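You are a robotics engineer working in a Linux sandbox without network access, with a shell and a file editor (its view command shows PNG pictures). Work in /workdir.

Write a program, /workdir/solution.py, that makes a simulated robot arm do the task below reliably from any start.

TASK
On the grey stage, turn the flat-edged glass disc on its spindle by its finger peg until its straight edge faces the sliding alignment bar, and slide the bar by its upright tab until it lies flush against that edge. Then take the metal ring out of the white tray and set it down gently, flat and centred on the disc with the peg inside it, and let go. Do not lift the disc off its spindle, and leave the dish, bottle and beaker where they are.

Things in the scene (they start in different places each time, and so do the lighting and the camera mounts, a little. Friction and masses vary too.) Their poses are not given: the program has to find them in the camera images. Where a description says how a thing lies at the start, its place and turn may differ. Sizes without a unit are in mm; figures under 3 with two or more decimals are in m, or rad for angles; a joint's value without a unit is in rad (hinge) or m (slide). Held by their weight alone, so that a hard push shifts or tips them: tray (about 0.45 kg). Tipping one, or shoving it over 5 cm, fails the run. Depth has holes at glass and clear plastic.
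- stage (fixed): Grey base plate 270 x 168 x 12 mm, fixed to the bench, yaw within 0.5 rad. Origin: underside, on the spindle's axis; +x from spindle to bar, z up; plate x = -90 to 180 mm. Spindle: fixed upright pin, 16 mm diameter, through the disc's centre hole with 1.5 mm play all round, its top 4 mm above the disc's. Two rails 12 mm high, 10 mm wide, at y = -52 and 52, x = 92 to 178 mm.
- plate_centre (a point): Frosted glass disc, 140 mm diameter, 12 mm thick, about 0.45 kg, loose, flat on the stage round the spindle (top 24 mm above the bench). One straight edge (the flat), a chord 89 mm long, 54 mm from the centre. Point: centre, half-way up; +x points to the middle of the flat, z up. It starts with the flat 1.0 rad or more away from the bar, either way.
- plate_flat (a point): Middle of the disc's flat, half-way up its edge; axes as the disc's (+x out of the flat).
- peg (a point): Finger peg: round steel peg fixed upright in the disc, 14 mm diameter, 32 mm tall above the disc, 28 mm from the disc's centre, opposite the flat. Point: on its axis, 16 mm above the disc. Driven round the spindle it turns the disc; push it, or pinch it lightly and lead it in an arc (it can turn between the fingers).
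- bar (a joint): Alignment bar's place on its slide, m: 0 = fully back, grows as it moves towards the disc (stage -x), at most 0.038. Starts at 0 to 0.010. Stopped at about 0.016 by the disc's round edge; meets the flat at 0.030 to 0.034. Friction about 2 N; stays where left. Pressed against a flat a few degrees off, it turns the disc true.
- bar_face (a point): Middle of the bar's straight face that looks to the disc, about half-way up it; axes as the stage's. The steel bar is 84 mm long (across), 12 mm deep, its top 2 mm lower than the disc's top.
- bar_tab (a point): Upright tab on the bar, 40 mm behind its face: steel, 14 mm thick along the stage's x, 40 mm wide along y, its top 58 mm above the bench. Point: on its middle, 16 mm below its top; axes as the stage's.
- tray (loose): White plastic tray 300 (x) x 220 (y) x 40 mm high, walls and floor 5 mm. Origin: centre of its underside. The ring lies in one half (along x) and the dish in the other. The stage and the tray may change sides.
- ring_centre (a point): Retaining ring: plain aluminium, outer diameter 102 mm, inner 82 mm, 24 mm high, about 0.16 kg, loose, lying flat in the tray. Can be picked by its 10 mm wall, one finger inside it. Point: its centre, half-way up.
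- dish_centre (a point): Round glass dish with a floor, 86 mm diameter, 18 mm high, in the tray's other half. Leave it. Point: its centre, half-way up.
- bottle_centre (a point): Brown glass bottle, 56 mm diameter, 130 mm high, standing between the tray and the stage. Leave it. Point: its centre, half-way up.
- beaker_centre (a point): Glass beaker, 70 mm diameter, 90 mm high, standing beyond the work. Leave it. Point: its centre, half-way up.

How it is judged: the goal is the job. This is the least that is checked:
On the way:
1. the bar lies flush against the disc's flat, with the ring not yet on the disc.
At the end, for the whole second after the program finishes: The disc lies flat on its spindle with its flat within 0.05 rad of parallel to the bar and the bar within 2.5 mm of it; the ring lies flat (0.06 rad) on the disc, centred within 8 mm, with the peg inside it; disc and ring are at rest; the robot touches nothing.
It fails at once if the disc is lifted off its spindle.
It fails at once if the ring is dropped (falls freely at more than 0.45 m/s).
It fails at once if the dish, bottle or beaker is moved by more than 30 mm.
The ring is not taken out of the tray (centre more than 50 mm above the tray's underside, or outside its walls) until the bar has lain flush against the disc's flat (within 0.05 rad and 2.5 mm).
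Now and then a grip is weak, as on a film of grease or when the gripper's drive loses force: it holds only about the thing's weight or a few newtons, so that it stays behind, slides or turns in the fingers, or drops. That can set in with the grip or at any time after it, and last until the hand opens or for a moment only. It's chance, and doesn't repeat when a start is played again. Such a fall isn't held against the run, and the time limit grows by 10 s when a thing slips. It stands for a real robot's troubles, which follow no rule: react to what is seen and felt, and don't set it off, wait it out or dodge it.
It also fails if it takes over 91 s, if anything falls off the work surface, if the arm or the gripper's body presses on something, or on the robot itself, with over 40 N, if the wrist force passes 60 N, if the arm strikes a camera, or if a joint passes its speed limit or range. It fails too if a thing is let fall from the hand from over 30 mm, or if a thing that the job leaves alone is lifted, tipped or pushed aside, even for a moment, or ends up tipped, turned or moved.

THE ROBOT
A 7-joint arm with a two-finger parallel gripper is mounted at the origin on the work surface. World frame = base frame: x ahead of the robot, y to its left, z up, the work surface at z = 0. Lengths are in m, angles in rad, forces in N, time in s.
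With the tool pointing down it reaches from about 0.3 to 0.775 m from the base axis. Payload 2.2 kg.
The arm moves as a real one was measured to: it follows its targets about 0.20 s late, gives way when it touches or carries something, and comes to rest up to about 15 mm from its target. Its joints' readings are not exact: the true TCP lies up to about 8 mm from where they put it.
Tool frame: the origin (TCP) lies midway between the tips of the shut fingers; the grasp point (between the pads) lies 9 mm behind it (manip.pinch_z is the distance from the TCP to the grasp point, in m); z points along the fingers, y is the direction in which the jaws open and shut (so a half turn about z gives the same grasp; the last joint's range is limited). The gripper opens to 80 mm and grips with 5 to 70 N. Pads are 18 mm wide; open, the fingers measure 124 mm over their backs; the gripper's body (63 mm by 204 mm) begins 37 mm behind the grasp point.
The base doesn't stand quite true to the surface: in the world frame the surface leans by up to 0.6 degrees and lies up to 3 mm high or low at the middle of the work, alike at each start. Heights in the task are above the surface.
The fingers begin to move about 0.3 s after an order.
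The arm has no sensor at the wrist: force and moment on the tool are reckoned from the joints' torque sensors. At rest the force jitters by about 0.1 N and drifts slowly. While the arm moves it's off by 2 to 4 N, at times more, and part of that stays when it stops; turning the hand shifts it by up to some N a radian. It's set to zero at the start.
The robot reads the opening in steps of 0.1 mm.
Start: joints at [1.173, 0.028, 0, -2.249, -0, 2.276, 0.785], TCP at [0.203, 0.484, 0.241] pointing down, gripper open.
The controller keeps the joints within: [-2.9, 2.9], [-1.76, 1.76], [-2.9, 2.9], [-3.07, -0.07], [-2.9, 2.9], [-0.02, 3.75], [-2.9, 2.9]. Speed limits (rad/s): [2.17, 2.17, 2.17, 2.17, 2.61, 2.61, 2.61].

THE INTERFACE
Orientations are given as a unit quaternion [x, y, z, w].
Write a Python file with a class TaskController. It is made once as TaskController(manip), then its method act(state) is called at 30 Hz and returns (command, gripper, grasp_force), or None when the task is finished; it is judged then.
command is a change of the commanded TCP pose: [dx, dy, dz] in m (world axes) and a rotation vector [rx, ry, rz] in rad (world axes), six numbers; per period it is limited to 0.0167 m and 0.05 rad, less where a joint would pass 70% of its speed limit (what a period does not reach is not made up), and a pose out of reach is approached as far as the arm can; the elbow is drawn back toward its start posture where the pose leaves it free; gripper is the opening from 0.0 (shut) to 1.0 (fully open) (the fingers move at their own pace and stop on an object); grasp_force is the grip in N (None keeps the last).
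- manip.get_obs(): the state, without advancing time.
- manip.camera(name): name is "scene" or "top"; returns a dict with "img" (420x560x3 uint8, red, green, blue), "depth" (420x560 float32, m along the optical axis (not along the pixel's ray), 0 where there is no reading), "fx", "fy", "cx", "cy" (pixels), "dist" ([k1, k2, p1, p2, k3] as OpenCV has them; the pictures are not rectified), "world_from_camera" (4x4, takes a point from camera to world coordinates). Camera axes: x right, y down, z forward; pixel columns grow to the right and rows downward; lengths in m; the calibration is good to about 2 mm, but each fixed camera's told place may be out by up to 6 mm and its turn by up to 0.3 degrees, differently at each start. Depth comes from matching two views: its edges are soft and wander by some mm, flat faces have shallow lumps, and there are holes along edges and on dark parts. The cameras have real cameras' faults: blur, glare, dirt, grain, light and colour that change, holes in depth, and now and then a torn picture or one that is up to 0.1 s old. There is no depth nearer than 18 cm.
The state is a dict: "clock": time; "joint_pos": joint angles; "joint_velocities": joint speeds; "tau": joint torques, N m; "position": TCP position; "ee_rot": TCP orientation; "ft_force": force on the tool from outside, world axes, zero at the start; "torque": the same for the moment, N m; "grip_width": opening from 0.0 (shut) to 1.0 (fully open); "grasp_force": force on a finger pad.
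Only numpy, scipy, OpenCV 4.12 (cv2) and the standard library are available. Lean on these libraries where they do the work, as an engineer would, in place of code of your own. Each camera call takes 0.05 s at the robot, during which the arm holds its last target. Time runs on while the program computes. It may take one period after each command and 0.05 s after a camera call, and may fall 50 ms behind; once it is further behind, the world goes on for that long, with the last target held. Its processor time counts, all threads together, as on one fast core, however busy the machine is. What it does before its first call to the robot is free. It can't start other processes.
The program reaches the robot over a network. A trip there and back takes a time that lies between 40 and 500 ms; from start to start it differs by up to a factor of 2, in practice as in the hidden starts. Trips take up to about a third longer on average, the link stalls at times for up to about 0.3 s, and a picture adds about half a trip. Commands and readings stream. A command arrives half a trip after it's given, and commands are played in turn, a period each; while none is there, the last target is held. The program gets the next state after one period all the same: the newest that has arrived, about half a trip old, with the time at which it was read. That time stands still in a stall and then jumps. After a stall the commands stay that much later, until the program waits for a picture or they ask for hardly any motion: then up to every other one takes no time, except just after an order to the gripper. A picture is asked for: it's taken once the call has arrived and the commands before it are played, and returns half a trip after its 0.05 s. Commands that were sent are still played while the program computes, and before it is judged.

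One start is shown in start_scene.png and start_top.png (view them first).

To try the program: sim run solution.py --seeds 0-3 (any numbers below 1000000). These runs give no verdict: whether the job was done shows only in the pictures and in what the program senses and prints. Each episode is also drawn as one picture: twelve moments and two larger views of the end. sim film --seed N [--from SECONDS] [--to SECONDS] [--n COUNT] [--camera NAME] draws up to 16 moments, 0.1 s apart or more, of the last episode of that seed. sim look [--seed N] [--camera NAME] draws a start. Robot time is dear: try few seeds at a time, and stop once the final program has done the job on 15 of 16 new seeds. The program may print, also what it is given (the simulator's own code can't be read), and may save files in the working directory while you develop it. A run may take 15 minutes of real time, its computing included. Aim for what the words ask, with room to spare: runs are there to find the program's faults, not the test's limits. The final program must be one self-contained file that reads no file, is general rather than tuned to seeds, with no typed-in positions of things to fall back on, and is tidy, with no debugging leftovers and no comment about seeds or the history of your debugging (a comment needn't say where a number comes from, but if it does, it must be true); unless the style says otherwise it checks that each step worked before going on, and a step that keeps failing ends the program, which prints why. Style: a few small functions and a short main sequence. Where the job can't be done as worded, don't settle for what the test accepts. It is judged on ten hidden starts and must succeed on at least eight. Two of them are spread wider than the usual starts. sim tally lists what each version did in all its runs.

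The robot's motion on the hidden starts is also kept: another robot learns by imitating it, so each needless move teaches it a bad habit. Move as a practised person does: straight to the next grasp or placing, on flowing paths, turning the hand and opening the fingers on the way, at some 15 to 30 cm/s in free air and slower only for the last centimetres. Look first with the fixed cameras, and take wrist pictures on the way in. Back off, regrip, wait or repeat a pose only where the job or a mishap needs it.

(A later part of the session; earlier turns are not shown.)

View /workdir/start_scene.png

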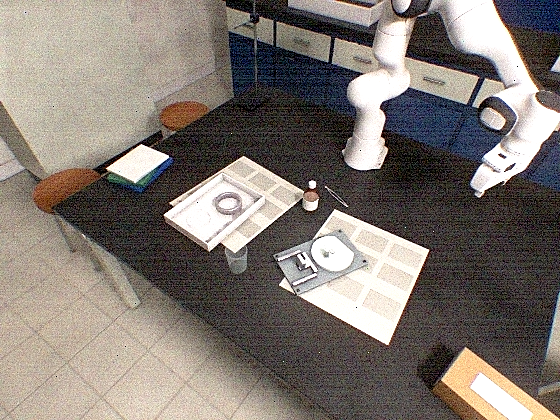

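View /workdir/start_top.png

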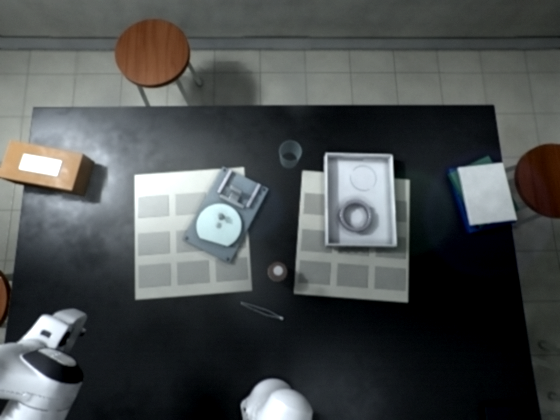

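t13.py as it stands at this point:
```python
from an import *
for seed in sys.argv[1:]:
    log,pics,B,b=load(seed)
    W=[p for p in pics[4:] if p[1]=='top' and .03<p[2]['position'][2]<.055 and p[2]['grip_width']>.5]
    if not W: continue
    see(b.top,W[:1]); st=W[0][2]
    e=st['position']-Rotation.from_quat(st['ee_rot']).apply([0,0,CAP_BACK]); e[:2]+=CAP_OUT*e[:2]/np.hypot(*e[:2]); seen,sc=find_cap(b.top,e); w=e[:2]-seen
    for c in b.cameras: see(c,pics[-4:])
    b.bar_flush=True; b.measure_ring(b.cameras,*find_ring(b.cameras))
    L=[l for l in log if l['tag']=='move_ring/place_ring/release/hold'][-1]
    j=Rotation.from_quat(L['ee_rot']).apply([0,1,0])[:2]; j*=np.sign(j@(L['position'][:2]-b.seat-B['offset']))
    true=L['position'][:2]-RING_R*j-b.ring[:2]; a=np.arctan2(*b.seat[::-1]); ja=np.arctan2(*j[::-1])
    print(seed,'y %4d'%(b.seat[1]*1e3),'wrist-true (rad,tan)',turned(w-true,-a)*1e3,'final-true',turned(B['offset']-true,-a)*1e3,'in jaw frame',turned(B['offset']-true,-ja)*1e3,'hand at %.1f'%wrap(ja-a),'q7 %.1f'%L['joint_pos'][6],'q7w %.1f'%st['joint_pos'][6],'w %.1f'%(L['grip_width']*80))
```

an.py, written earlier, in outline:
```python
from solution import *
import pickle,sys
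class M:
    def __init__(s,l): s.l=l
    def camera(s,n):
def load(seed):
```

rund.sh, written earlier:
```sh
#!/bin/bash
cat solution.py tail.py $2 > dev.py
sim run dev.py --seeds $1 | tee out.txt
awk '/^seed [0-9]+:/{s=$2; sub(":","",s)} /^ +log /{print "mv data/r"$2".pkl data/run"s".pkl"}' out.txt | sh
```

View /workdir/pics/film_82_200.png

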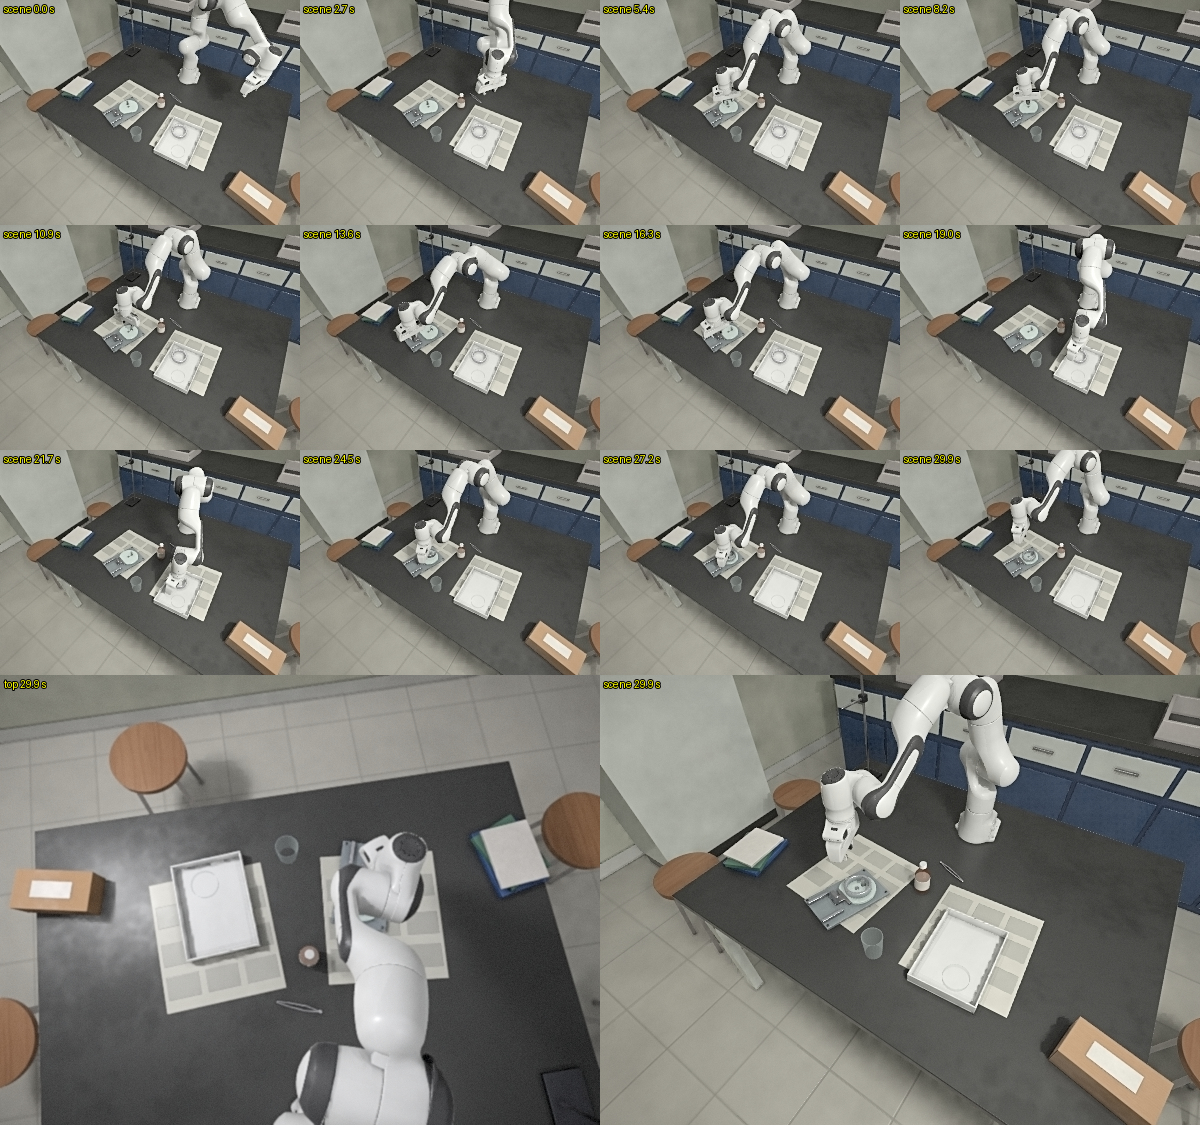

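```bash
cd /workdir && sim run solution.py --seeds 204-209; sim film --seed 200 --from 20.5 --to 20.6 --n 1 --camera top; python3 -c "
import cv2,glob
for f in glob.glob('pics/part_*_200.png'): print(f,cv2.imread(f).shape)"
```

```text
seed 204: ran (32.5 s, 0.29 s of it while the program computed)
  peaks (forces smoothed over 0.04 s; joint_speed as a share of its limit): {'wrist_N': 13.35, 'joint_speed': 0.45}
  printed:
    At 28.5 s: the ring is not flat and centred on the disc.
    Done: the bar is flush, and the ring lies 5.9 mm from the centre.
seed 205: ran (30.11 s, 0.33 s of it while the program computed)
  peaks (forces smoothed over 0.04 s; joint_speed as a share of its limit): {'wrist_N': 11.2, 'joint_speed': 0.69}
  printed:
    Done: the bar is flush, and the ring lies 2.7 mm from the centre.
seed 206: ran (29.19 s, 0.31 s of it while the program computed)
  peaks (forces smoothed over 0.04 s; joint_speed as a share of its limit): {'wrist_N': 12.59, 'joint_speed': 0.44}
  printed:
    Done: the bar is flush, and the ring lies 3.1 mm from the centre.
seed 207: ran (30.55 s, 0.29 s of it while the program computed)
  peaks (forces smoothed over 0.04 s; joint_speed as a share of its limit): {'wrist_N': 12.92, 'joint_speed': 0.45}
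  printed:
    Done: the bar is flush, and the ring lies 3.3 mm from the centre.
seed 208: ran (29.58 s, 0.17 s of it while the program computed)
  peaks (forces smoothed over 0.04 s; joint_speed as a share of its limit): {'wrist_N': 12.1, 'joint_speed': 0.45}
  printed:
    Done: the bar is flush, and the ring lies 5.3 mm from the centre.
seed 209: ran (29.16 s, 0.3 s of it while the program computed)
  peaks (forces smoothed over 0.04 s; joint_speed as a share of its limit): {'wrist_N': 14.59, 'joint_speed': 0.47}
  printed:
    Done: the bar is flush, and the ring lies 3.3 mm from the centre.
seed 204 drawn, picture: /workdir/pics/film_88_204.png
seed 205 drawn, picture: /workdir/pics/film_88_205.png
seed 206 drawn, picture: /workdir/pics/film_88_206.png
seed 207 drawn, picture: /workdir/pics/film_88_207.png
seed 208 drawn, picture: /workdir/pics/film_88_208.png
seed 209 drawn, picture: /workdir/pics/film_88_209.png
6 run
picture: /workdir/pics/part_3_200.png
pics/part_3_200.png (450, 1200, 3)
```

```bash
cd /workdir && cat > crop.py <<'E'
import cv2,glob,sys,numpy as np
o=[]
for s in sys.argv[1:]:
    f=sorted(glob.glob(f'pics/film_*_{s}.png'),key=lambda f:int(f.split('_')[1]))[-1]; im=cv2.imread(f)[675:,600:]
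    b,g,r=cv2.split(im.astype(np.float32)); m=cv2.blur(np.clip(np.minimum(g,b+8)-r,0,14)*(g>120)*(abs(g-b)<18),(31,31)); m[:170]=0; m[:,:170]=0; m[:,450:]=0; m[350:]=0
    y,x=np.unravel_index(m.argmax(),m.shape); c=cv2.resize(im[y-45:y+55,x-55:x+45],(480,480),interpolation=cv2.INTER_CUBIC); cv2.putText(c,s,(5,25),0,.9,(0,0,255),2); o.append(c)
o+=[o[0]*0]*(-len(o)%4); cv2.imwrite('c.png',np.vstack([np.hstack(o[k:k+4]) for k in range(0,len(o),4)]))
E
python3 crop.py 200 201 202 203 204 205 206 207 208 209; ./rund.sh 204,208; python3 an.py 204 208; python3 t13.py 204 208
```

View /workdir/c.png

```text
seed 204: ran (33.87 s, 0.35 s of it while the program computed)
  peaks (forces smoothed over 0.04 s; joint_speed as a share of its limit): {'wrist_N': 13.17, 'joint_speed': 0.45}
  printed:
      learn [1. 0.] 4.8 -> [4.5 0. ] derr -1.449
      learn [0. 1.] 0.0 -> [4.5 0. ] derr -1.449
      learn [-0.27 -0.96] 0.3 -> [ 4.3 -0.7] derr -0.053
      learn [-0.96  0.27] -2.3 -> [ 2.8 -0.3] derr -0.053
    Done: the bar is flush, and the ring lies 4.4 mm from the centre.
    end 29.2 offset [ 2.8 -0.3] derr -0.053 ring [-4.1  1.5] 0.025
    log 3095904
seed 208: ran (33.07 s, 0.35 s of it while the program computed)
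  peaks (forces smoothed over 0.04 s; joint_speed as a share of its limit): {'wrist_N': 13.36, 'joint_speed': 0.45}
  printed:
      learn [1. 0.] 5.1 -> [4.8 0. ] derr -1.22
      learn [0. 1.] -6.4 -> [ 4.8 -6.1] derr -1.22
      learn [ 0.07 -1.  ] 5.6 -> [ 4.8 -5.7] derr -0.08
      learn [1.   0.04] 5.6 -> [ 5.6 -5.6] derr -0.08
    Done: the bar is flush, and the ring lies 2.3 mm from the centre.
    end 28.7 offset [ 5.6 -5.6] derr -0.08 ring [-2.3 -0.1] 0.023
    log 3432633
seed 204 drawn, picture: /workdir/pics/film_90_204.png
seed 208 drawn, picture: /workdir/pics/film_90_208.png
2 run
204 sp [ 531.9 -168.9] ring [-2.8  1.4] z 25 track [3.1 0.3] jaw [ -0.3 -10. ] w 8.8 dz -3.0 zgrip 14.3
208 sp [ 452.4 -265.9] ring [-0.7  0.5] z 24 track [ 3.4 -1.4] jaw [  0.3 -10. ] w 8.8 dz -4.0 zgrip 15.3
204 y -168 wrist-true (rad,tan) [0.9 1.4] final-true [-0.9  0.6] in jaw frame [-0.6 -0.9] hand at -1.6 q7 0.7 q7w -0.9 w 12.2
208 y -265 wrist-true (rad,tan) [-2.1 -2.4] final-true [-2.1 -1.4] in jaw frame [0.  2.6] hand at 2.2 q7 0.1 q7w -1.3 w 11.6
```

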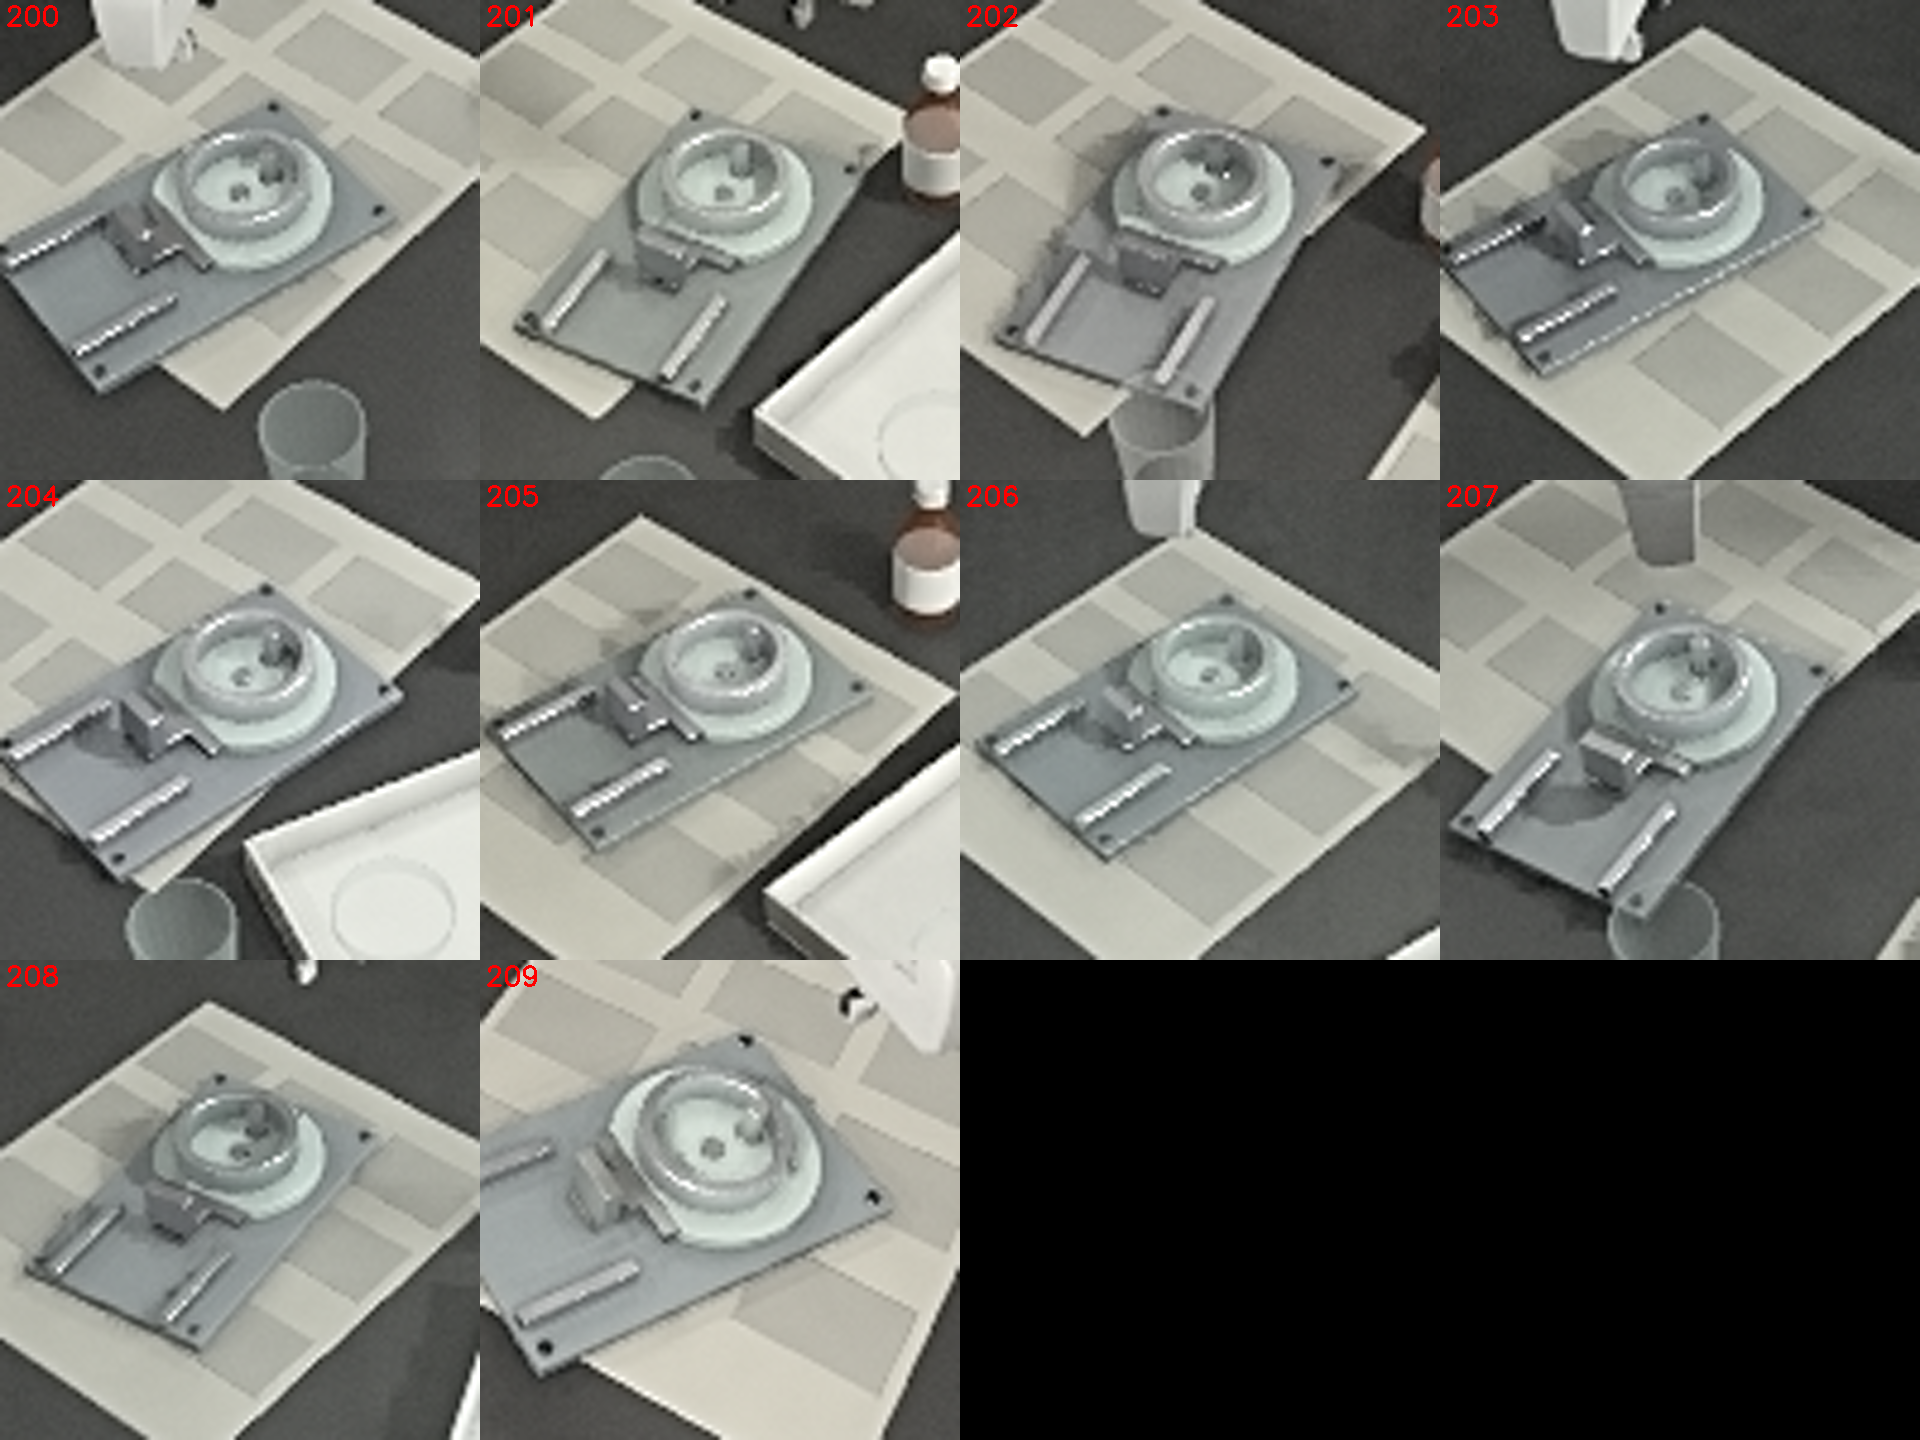

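```bash
cd /workdir && sim run solution.py --seeds 210-215; python3 crop.py 210 211 212 213 214 215; sim tally | tail -4
```

View /workdir/c.png

```text
seed 210: ran (30.04 s, 0.31 s of it while the program computed)
  peaks (forces smoothed over 0.04 s; joint_speed as a share of its limit): {'wrist_N': 10.75, 'joint_speed': 0.54}
  printed:
    Done: the bar is flush, and the ring lies 2.3 mm from the centre.
seed 211: ran (33.35 s, 0.3 s of it while the program computed)
  peaks (forces smoothed over 0.04 s; joint_speed as a share of its limit): {'wrist_N': 10.76, 'joint_speed': 0.46}
  printed:
    Done: the bar is flush, and the ring lies 4.7 mm from the centre.
seed 212: ran (30.52 s, 0.34 s of it while the program computed)
  peaks (forces smoothed over 0.04 s; joint_speed as a share of its limit): {'wrist_N': 10.29, 'joint_speed': 0.45}
  printed:
    Done: the bar is flush, and the ring lies 4.0 mm from the centre.
seed 213: ran (37.55 s, 0.34 s of it while the program computed)
  peaks (forces smoothed over 0.04 s; joint_speed as a share of its limit): {'wrist_N': 10.0, 'joint_speed': 0.48}
  printed:
    At 20.4 s: the ring slipped out of the fingers.
    Done: the bar is flush, and the ring lies 3.8 mm from the centre.
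seed 214: ran (30.81 s, 0.29 s of it while the program computed)
  peaks (forces smoothed over 0.04 s; joint_speed as a share of its limit): {'wrist_N': 12.05, 'joint_speed': 0.48}
  printed:
    Done: the bar is flush, and the ring lies 1.4 mm from the centre.
seed 215: ran (32.05 s, 0.33 s of it while the program computed)
  peaks (forces smoothed over 0.04 s; joint_speed as a share of its limit): {'wrist_N': 12.71, 'joint_speed': 0.49}
  printed:
    Done: the bar is flush, and the ring lies 1.2 mm from the centre.
seed 210 drawn, picture: /workdir/pics/film_96_210.png
seed 211 drawn, picture: /workdir/pics/film_96_211.png
seed 212 drawn, picture: /workdir/pics/film_96_212.png
seed 213 drawn, picture: /workdir/pics/film_96_213.png
seed 214 drawn, picture: /workdir/pics/film_96_214.png
seed 215 drawn, picture: /workdir/pics/film_96_215.png
6 run
version 10, dev.py: 6 runs, on seeds 8-9,11-14; peak wrist force 17 N, highest fall 98 mm, largest shift of a thing to be left alone 1 mm
version 11, dev.py: 4 runs, on seeds 9,100-102; peak wrist force 14 N, highest fall 0 mm, largest shift of a thing to be left alone 1 mm
version 12, solution.py as it stands: 16 runs, on seeds 200-215; peak wrist force 15 N, highest fall 0 mm, largest shift of a thing to be left alone 2 mm
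version 13, dev.py: 2 runs, on seeds 204,208; peak wrist force 13 N, highest fall 0 mm, largest shift of a thing to be left alone 1 mm
```

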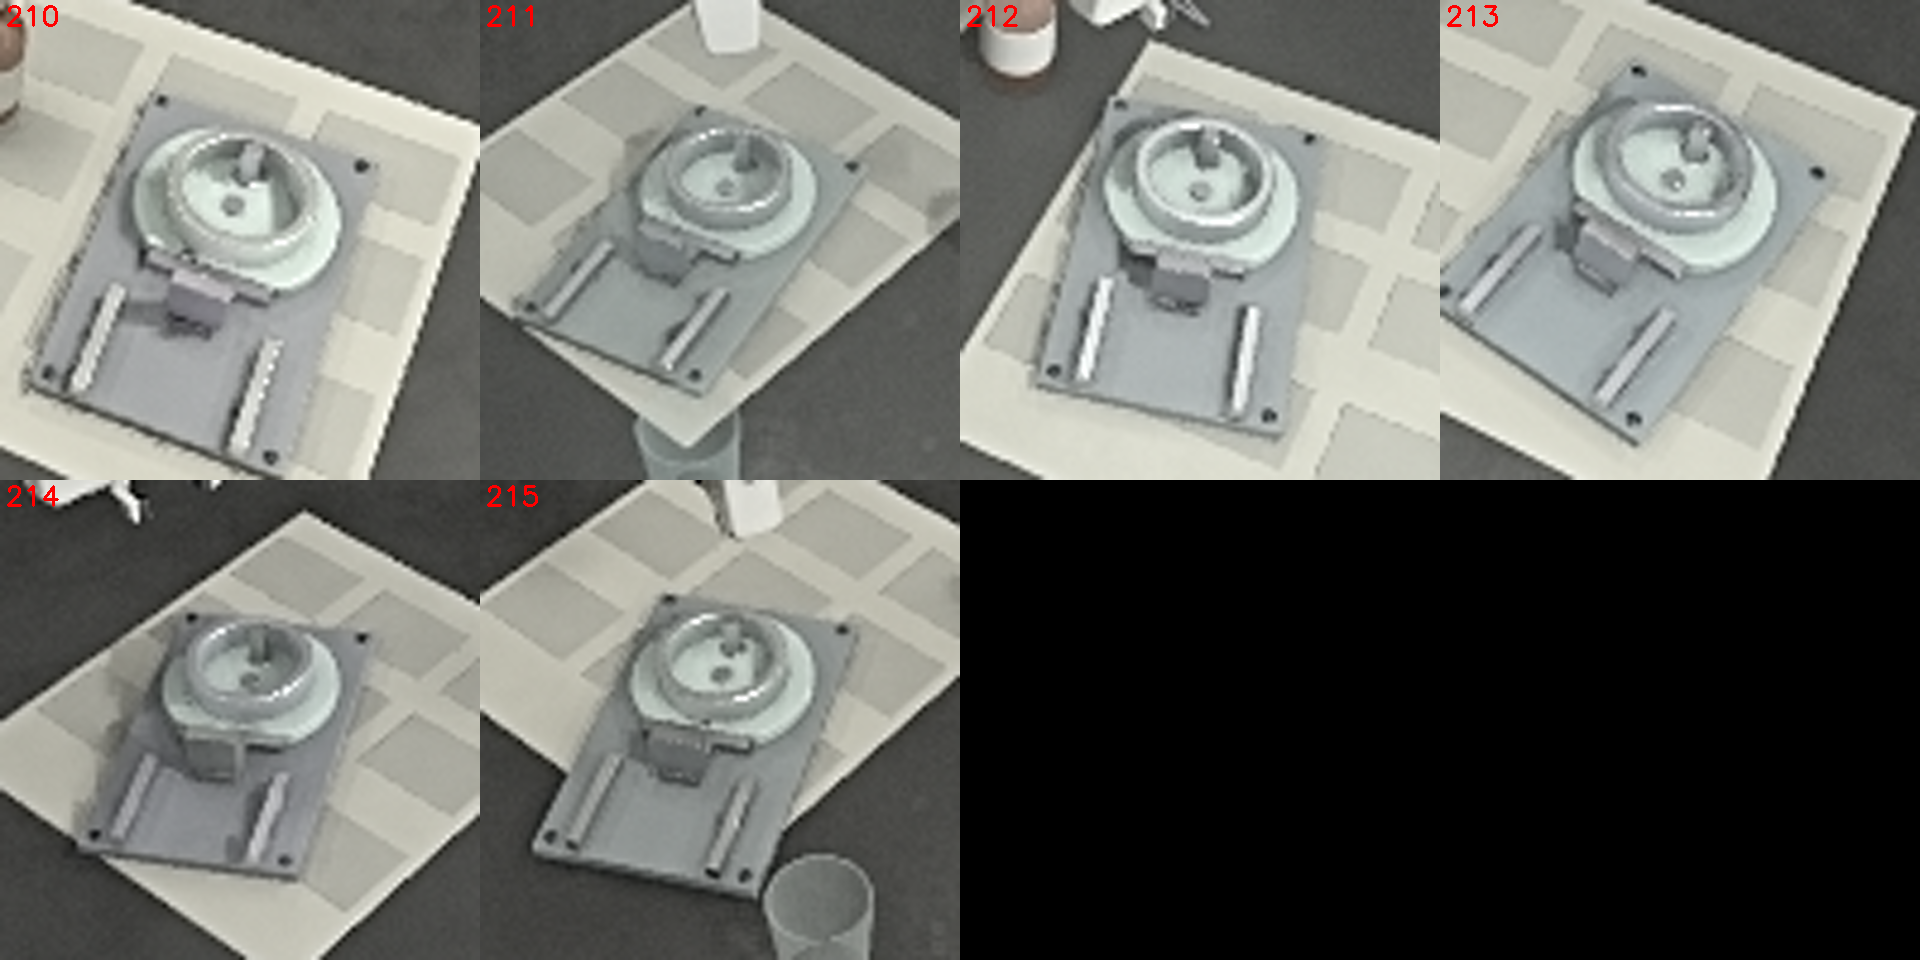

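```bash
cd /workdir && sim film --seed 213 --from 18.5 --to 21.5 --n 8; python3 - <<'E'
from an import *
for seed in (9,100,101,102,204,208,5,8,14,17,27):
    log,pics,B,b=load(seed); r=b.ring[:2]; solid,glass=b.clutter(); out=[]
    for c in b.cameras:
        g=lambda ps:np.mean([p[3]['img'] for p in ps if p[1]==c.name],(0,3)).astype(np.float32)
        A,Z=g(pics[:4]),g(pics[-4:]); hp=lambda I:cv2.GaussianBlur(I,(0,0),.8)-cv2.GaussianBlur(I,(0,0),4)
        A,Z=hp(A),hp(Z)
        def shift(P,z):
            P=(P[:,None,:2]+np.array([[0,0],[.006,0],[-.006,0],[0,.006],[0,-.006]])).reshape(-1,2); a=c.sample(A,at_height(P,z))
            return search(lambda T:np.array([np.corrcoef(a,c.sample(Z,at_height(P+t,z)))[0,1] for t in T]),np.zeros(2),[.004,.004],9,3)[0]*1e3
        out+=['tray',shift(solid,.04),'glassware',shift(b.glassware,.09)]
    print(seed,*out)
E
```

```text
picture: /workdir/pics/part_4_213.png
9 tray [ 0.8 -0.2] glassware [0. 0.] tray [-1.   0.2] glassware [0. 0.]
100 tray [1.8 0.8] glassware [0.  0.5] tray [0.  0.2] glassware [-0.2 -0.2]
101 tray [ 0.2 -0.2] glassware [0. 0.] tray [-0.5 -0.2] glassware [0.2 0. ]
102 tray [-0.2  0.5] glassware [0. 0.] tray [0.2 0. ] glassware [0. 0.]
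204 tray [1.2 0.8] glassware [0.2 0.2] tray [0.2 1.2] glassware [0. 0.]
208 tray [0.8 0.2] glassware [0.  0.2] tray [0.5 0.2] glassware [0. 0.]
5 tray [0. 0.] glassware [0. 0.] tray [0.2 0.2] glassware [0. 0.]
8 tray [0.5 0.2] glassware [0. 0.] tray [0.5 0. ] glassware [0. 0.]
14 tray [ 0.5 -0.5] glassware [0. 0.] tray [ 1.  -0.2] glassware [0. 0.]
17 tray [0.5 1. ] glassware [0. 0.] tray [-0.5  0. ] glassware [0.2 0. ]
27 tray [ 0.2 -0.2] glassware [0. 0.] tray [0.2 0.2] glassware [0. 0.]
```

View /workdir/pics/part_4_213.png

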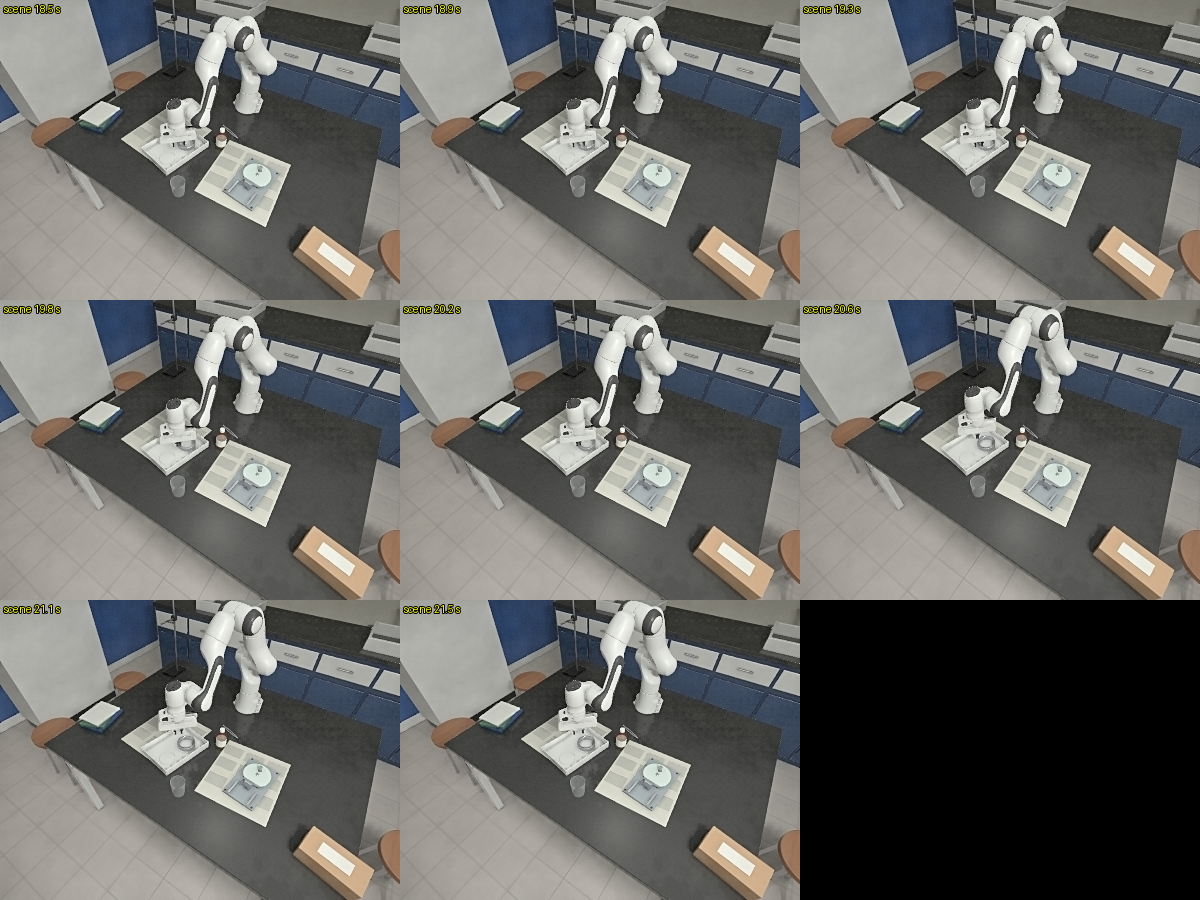

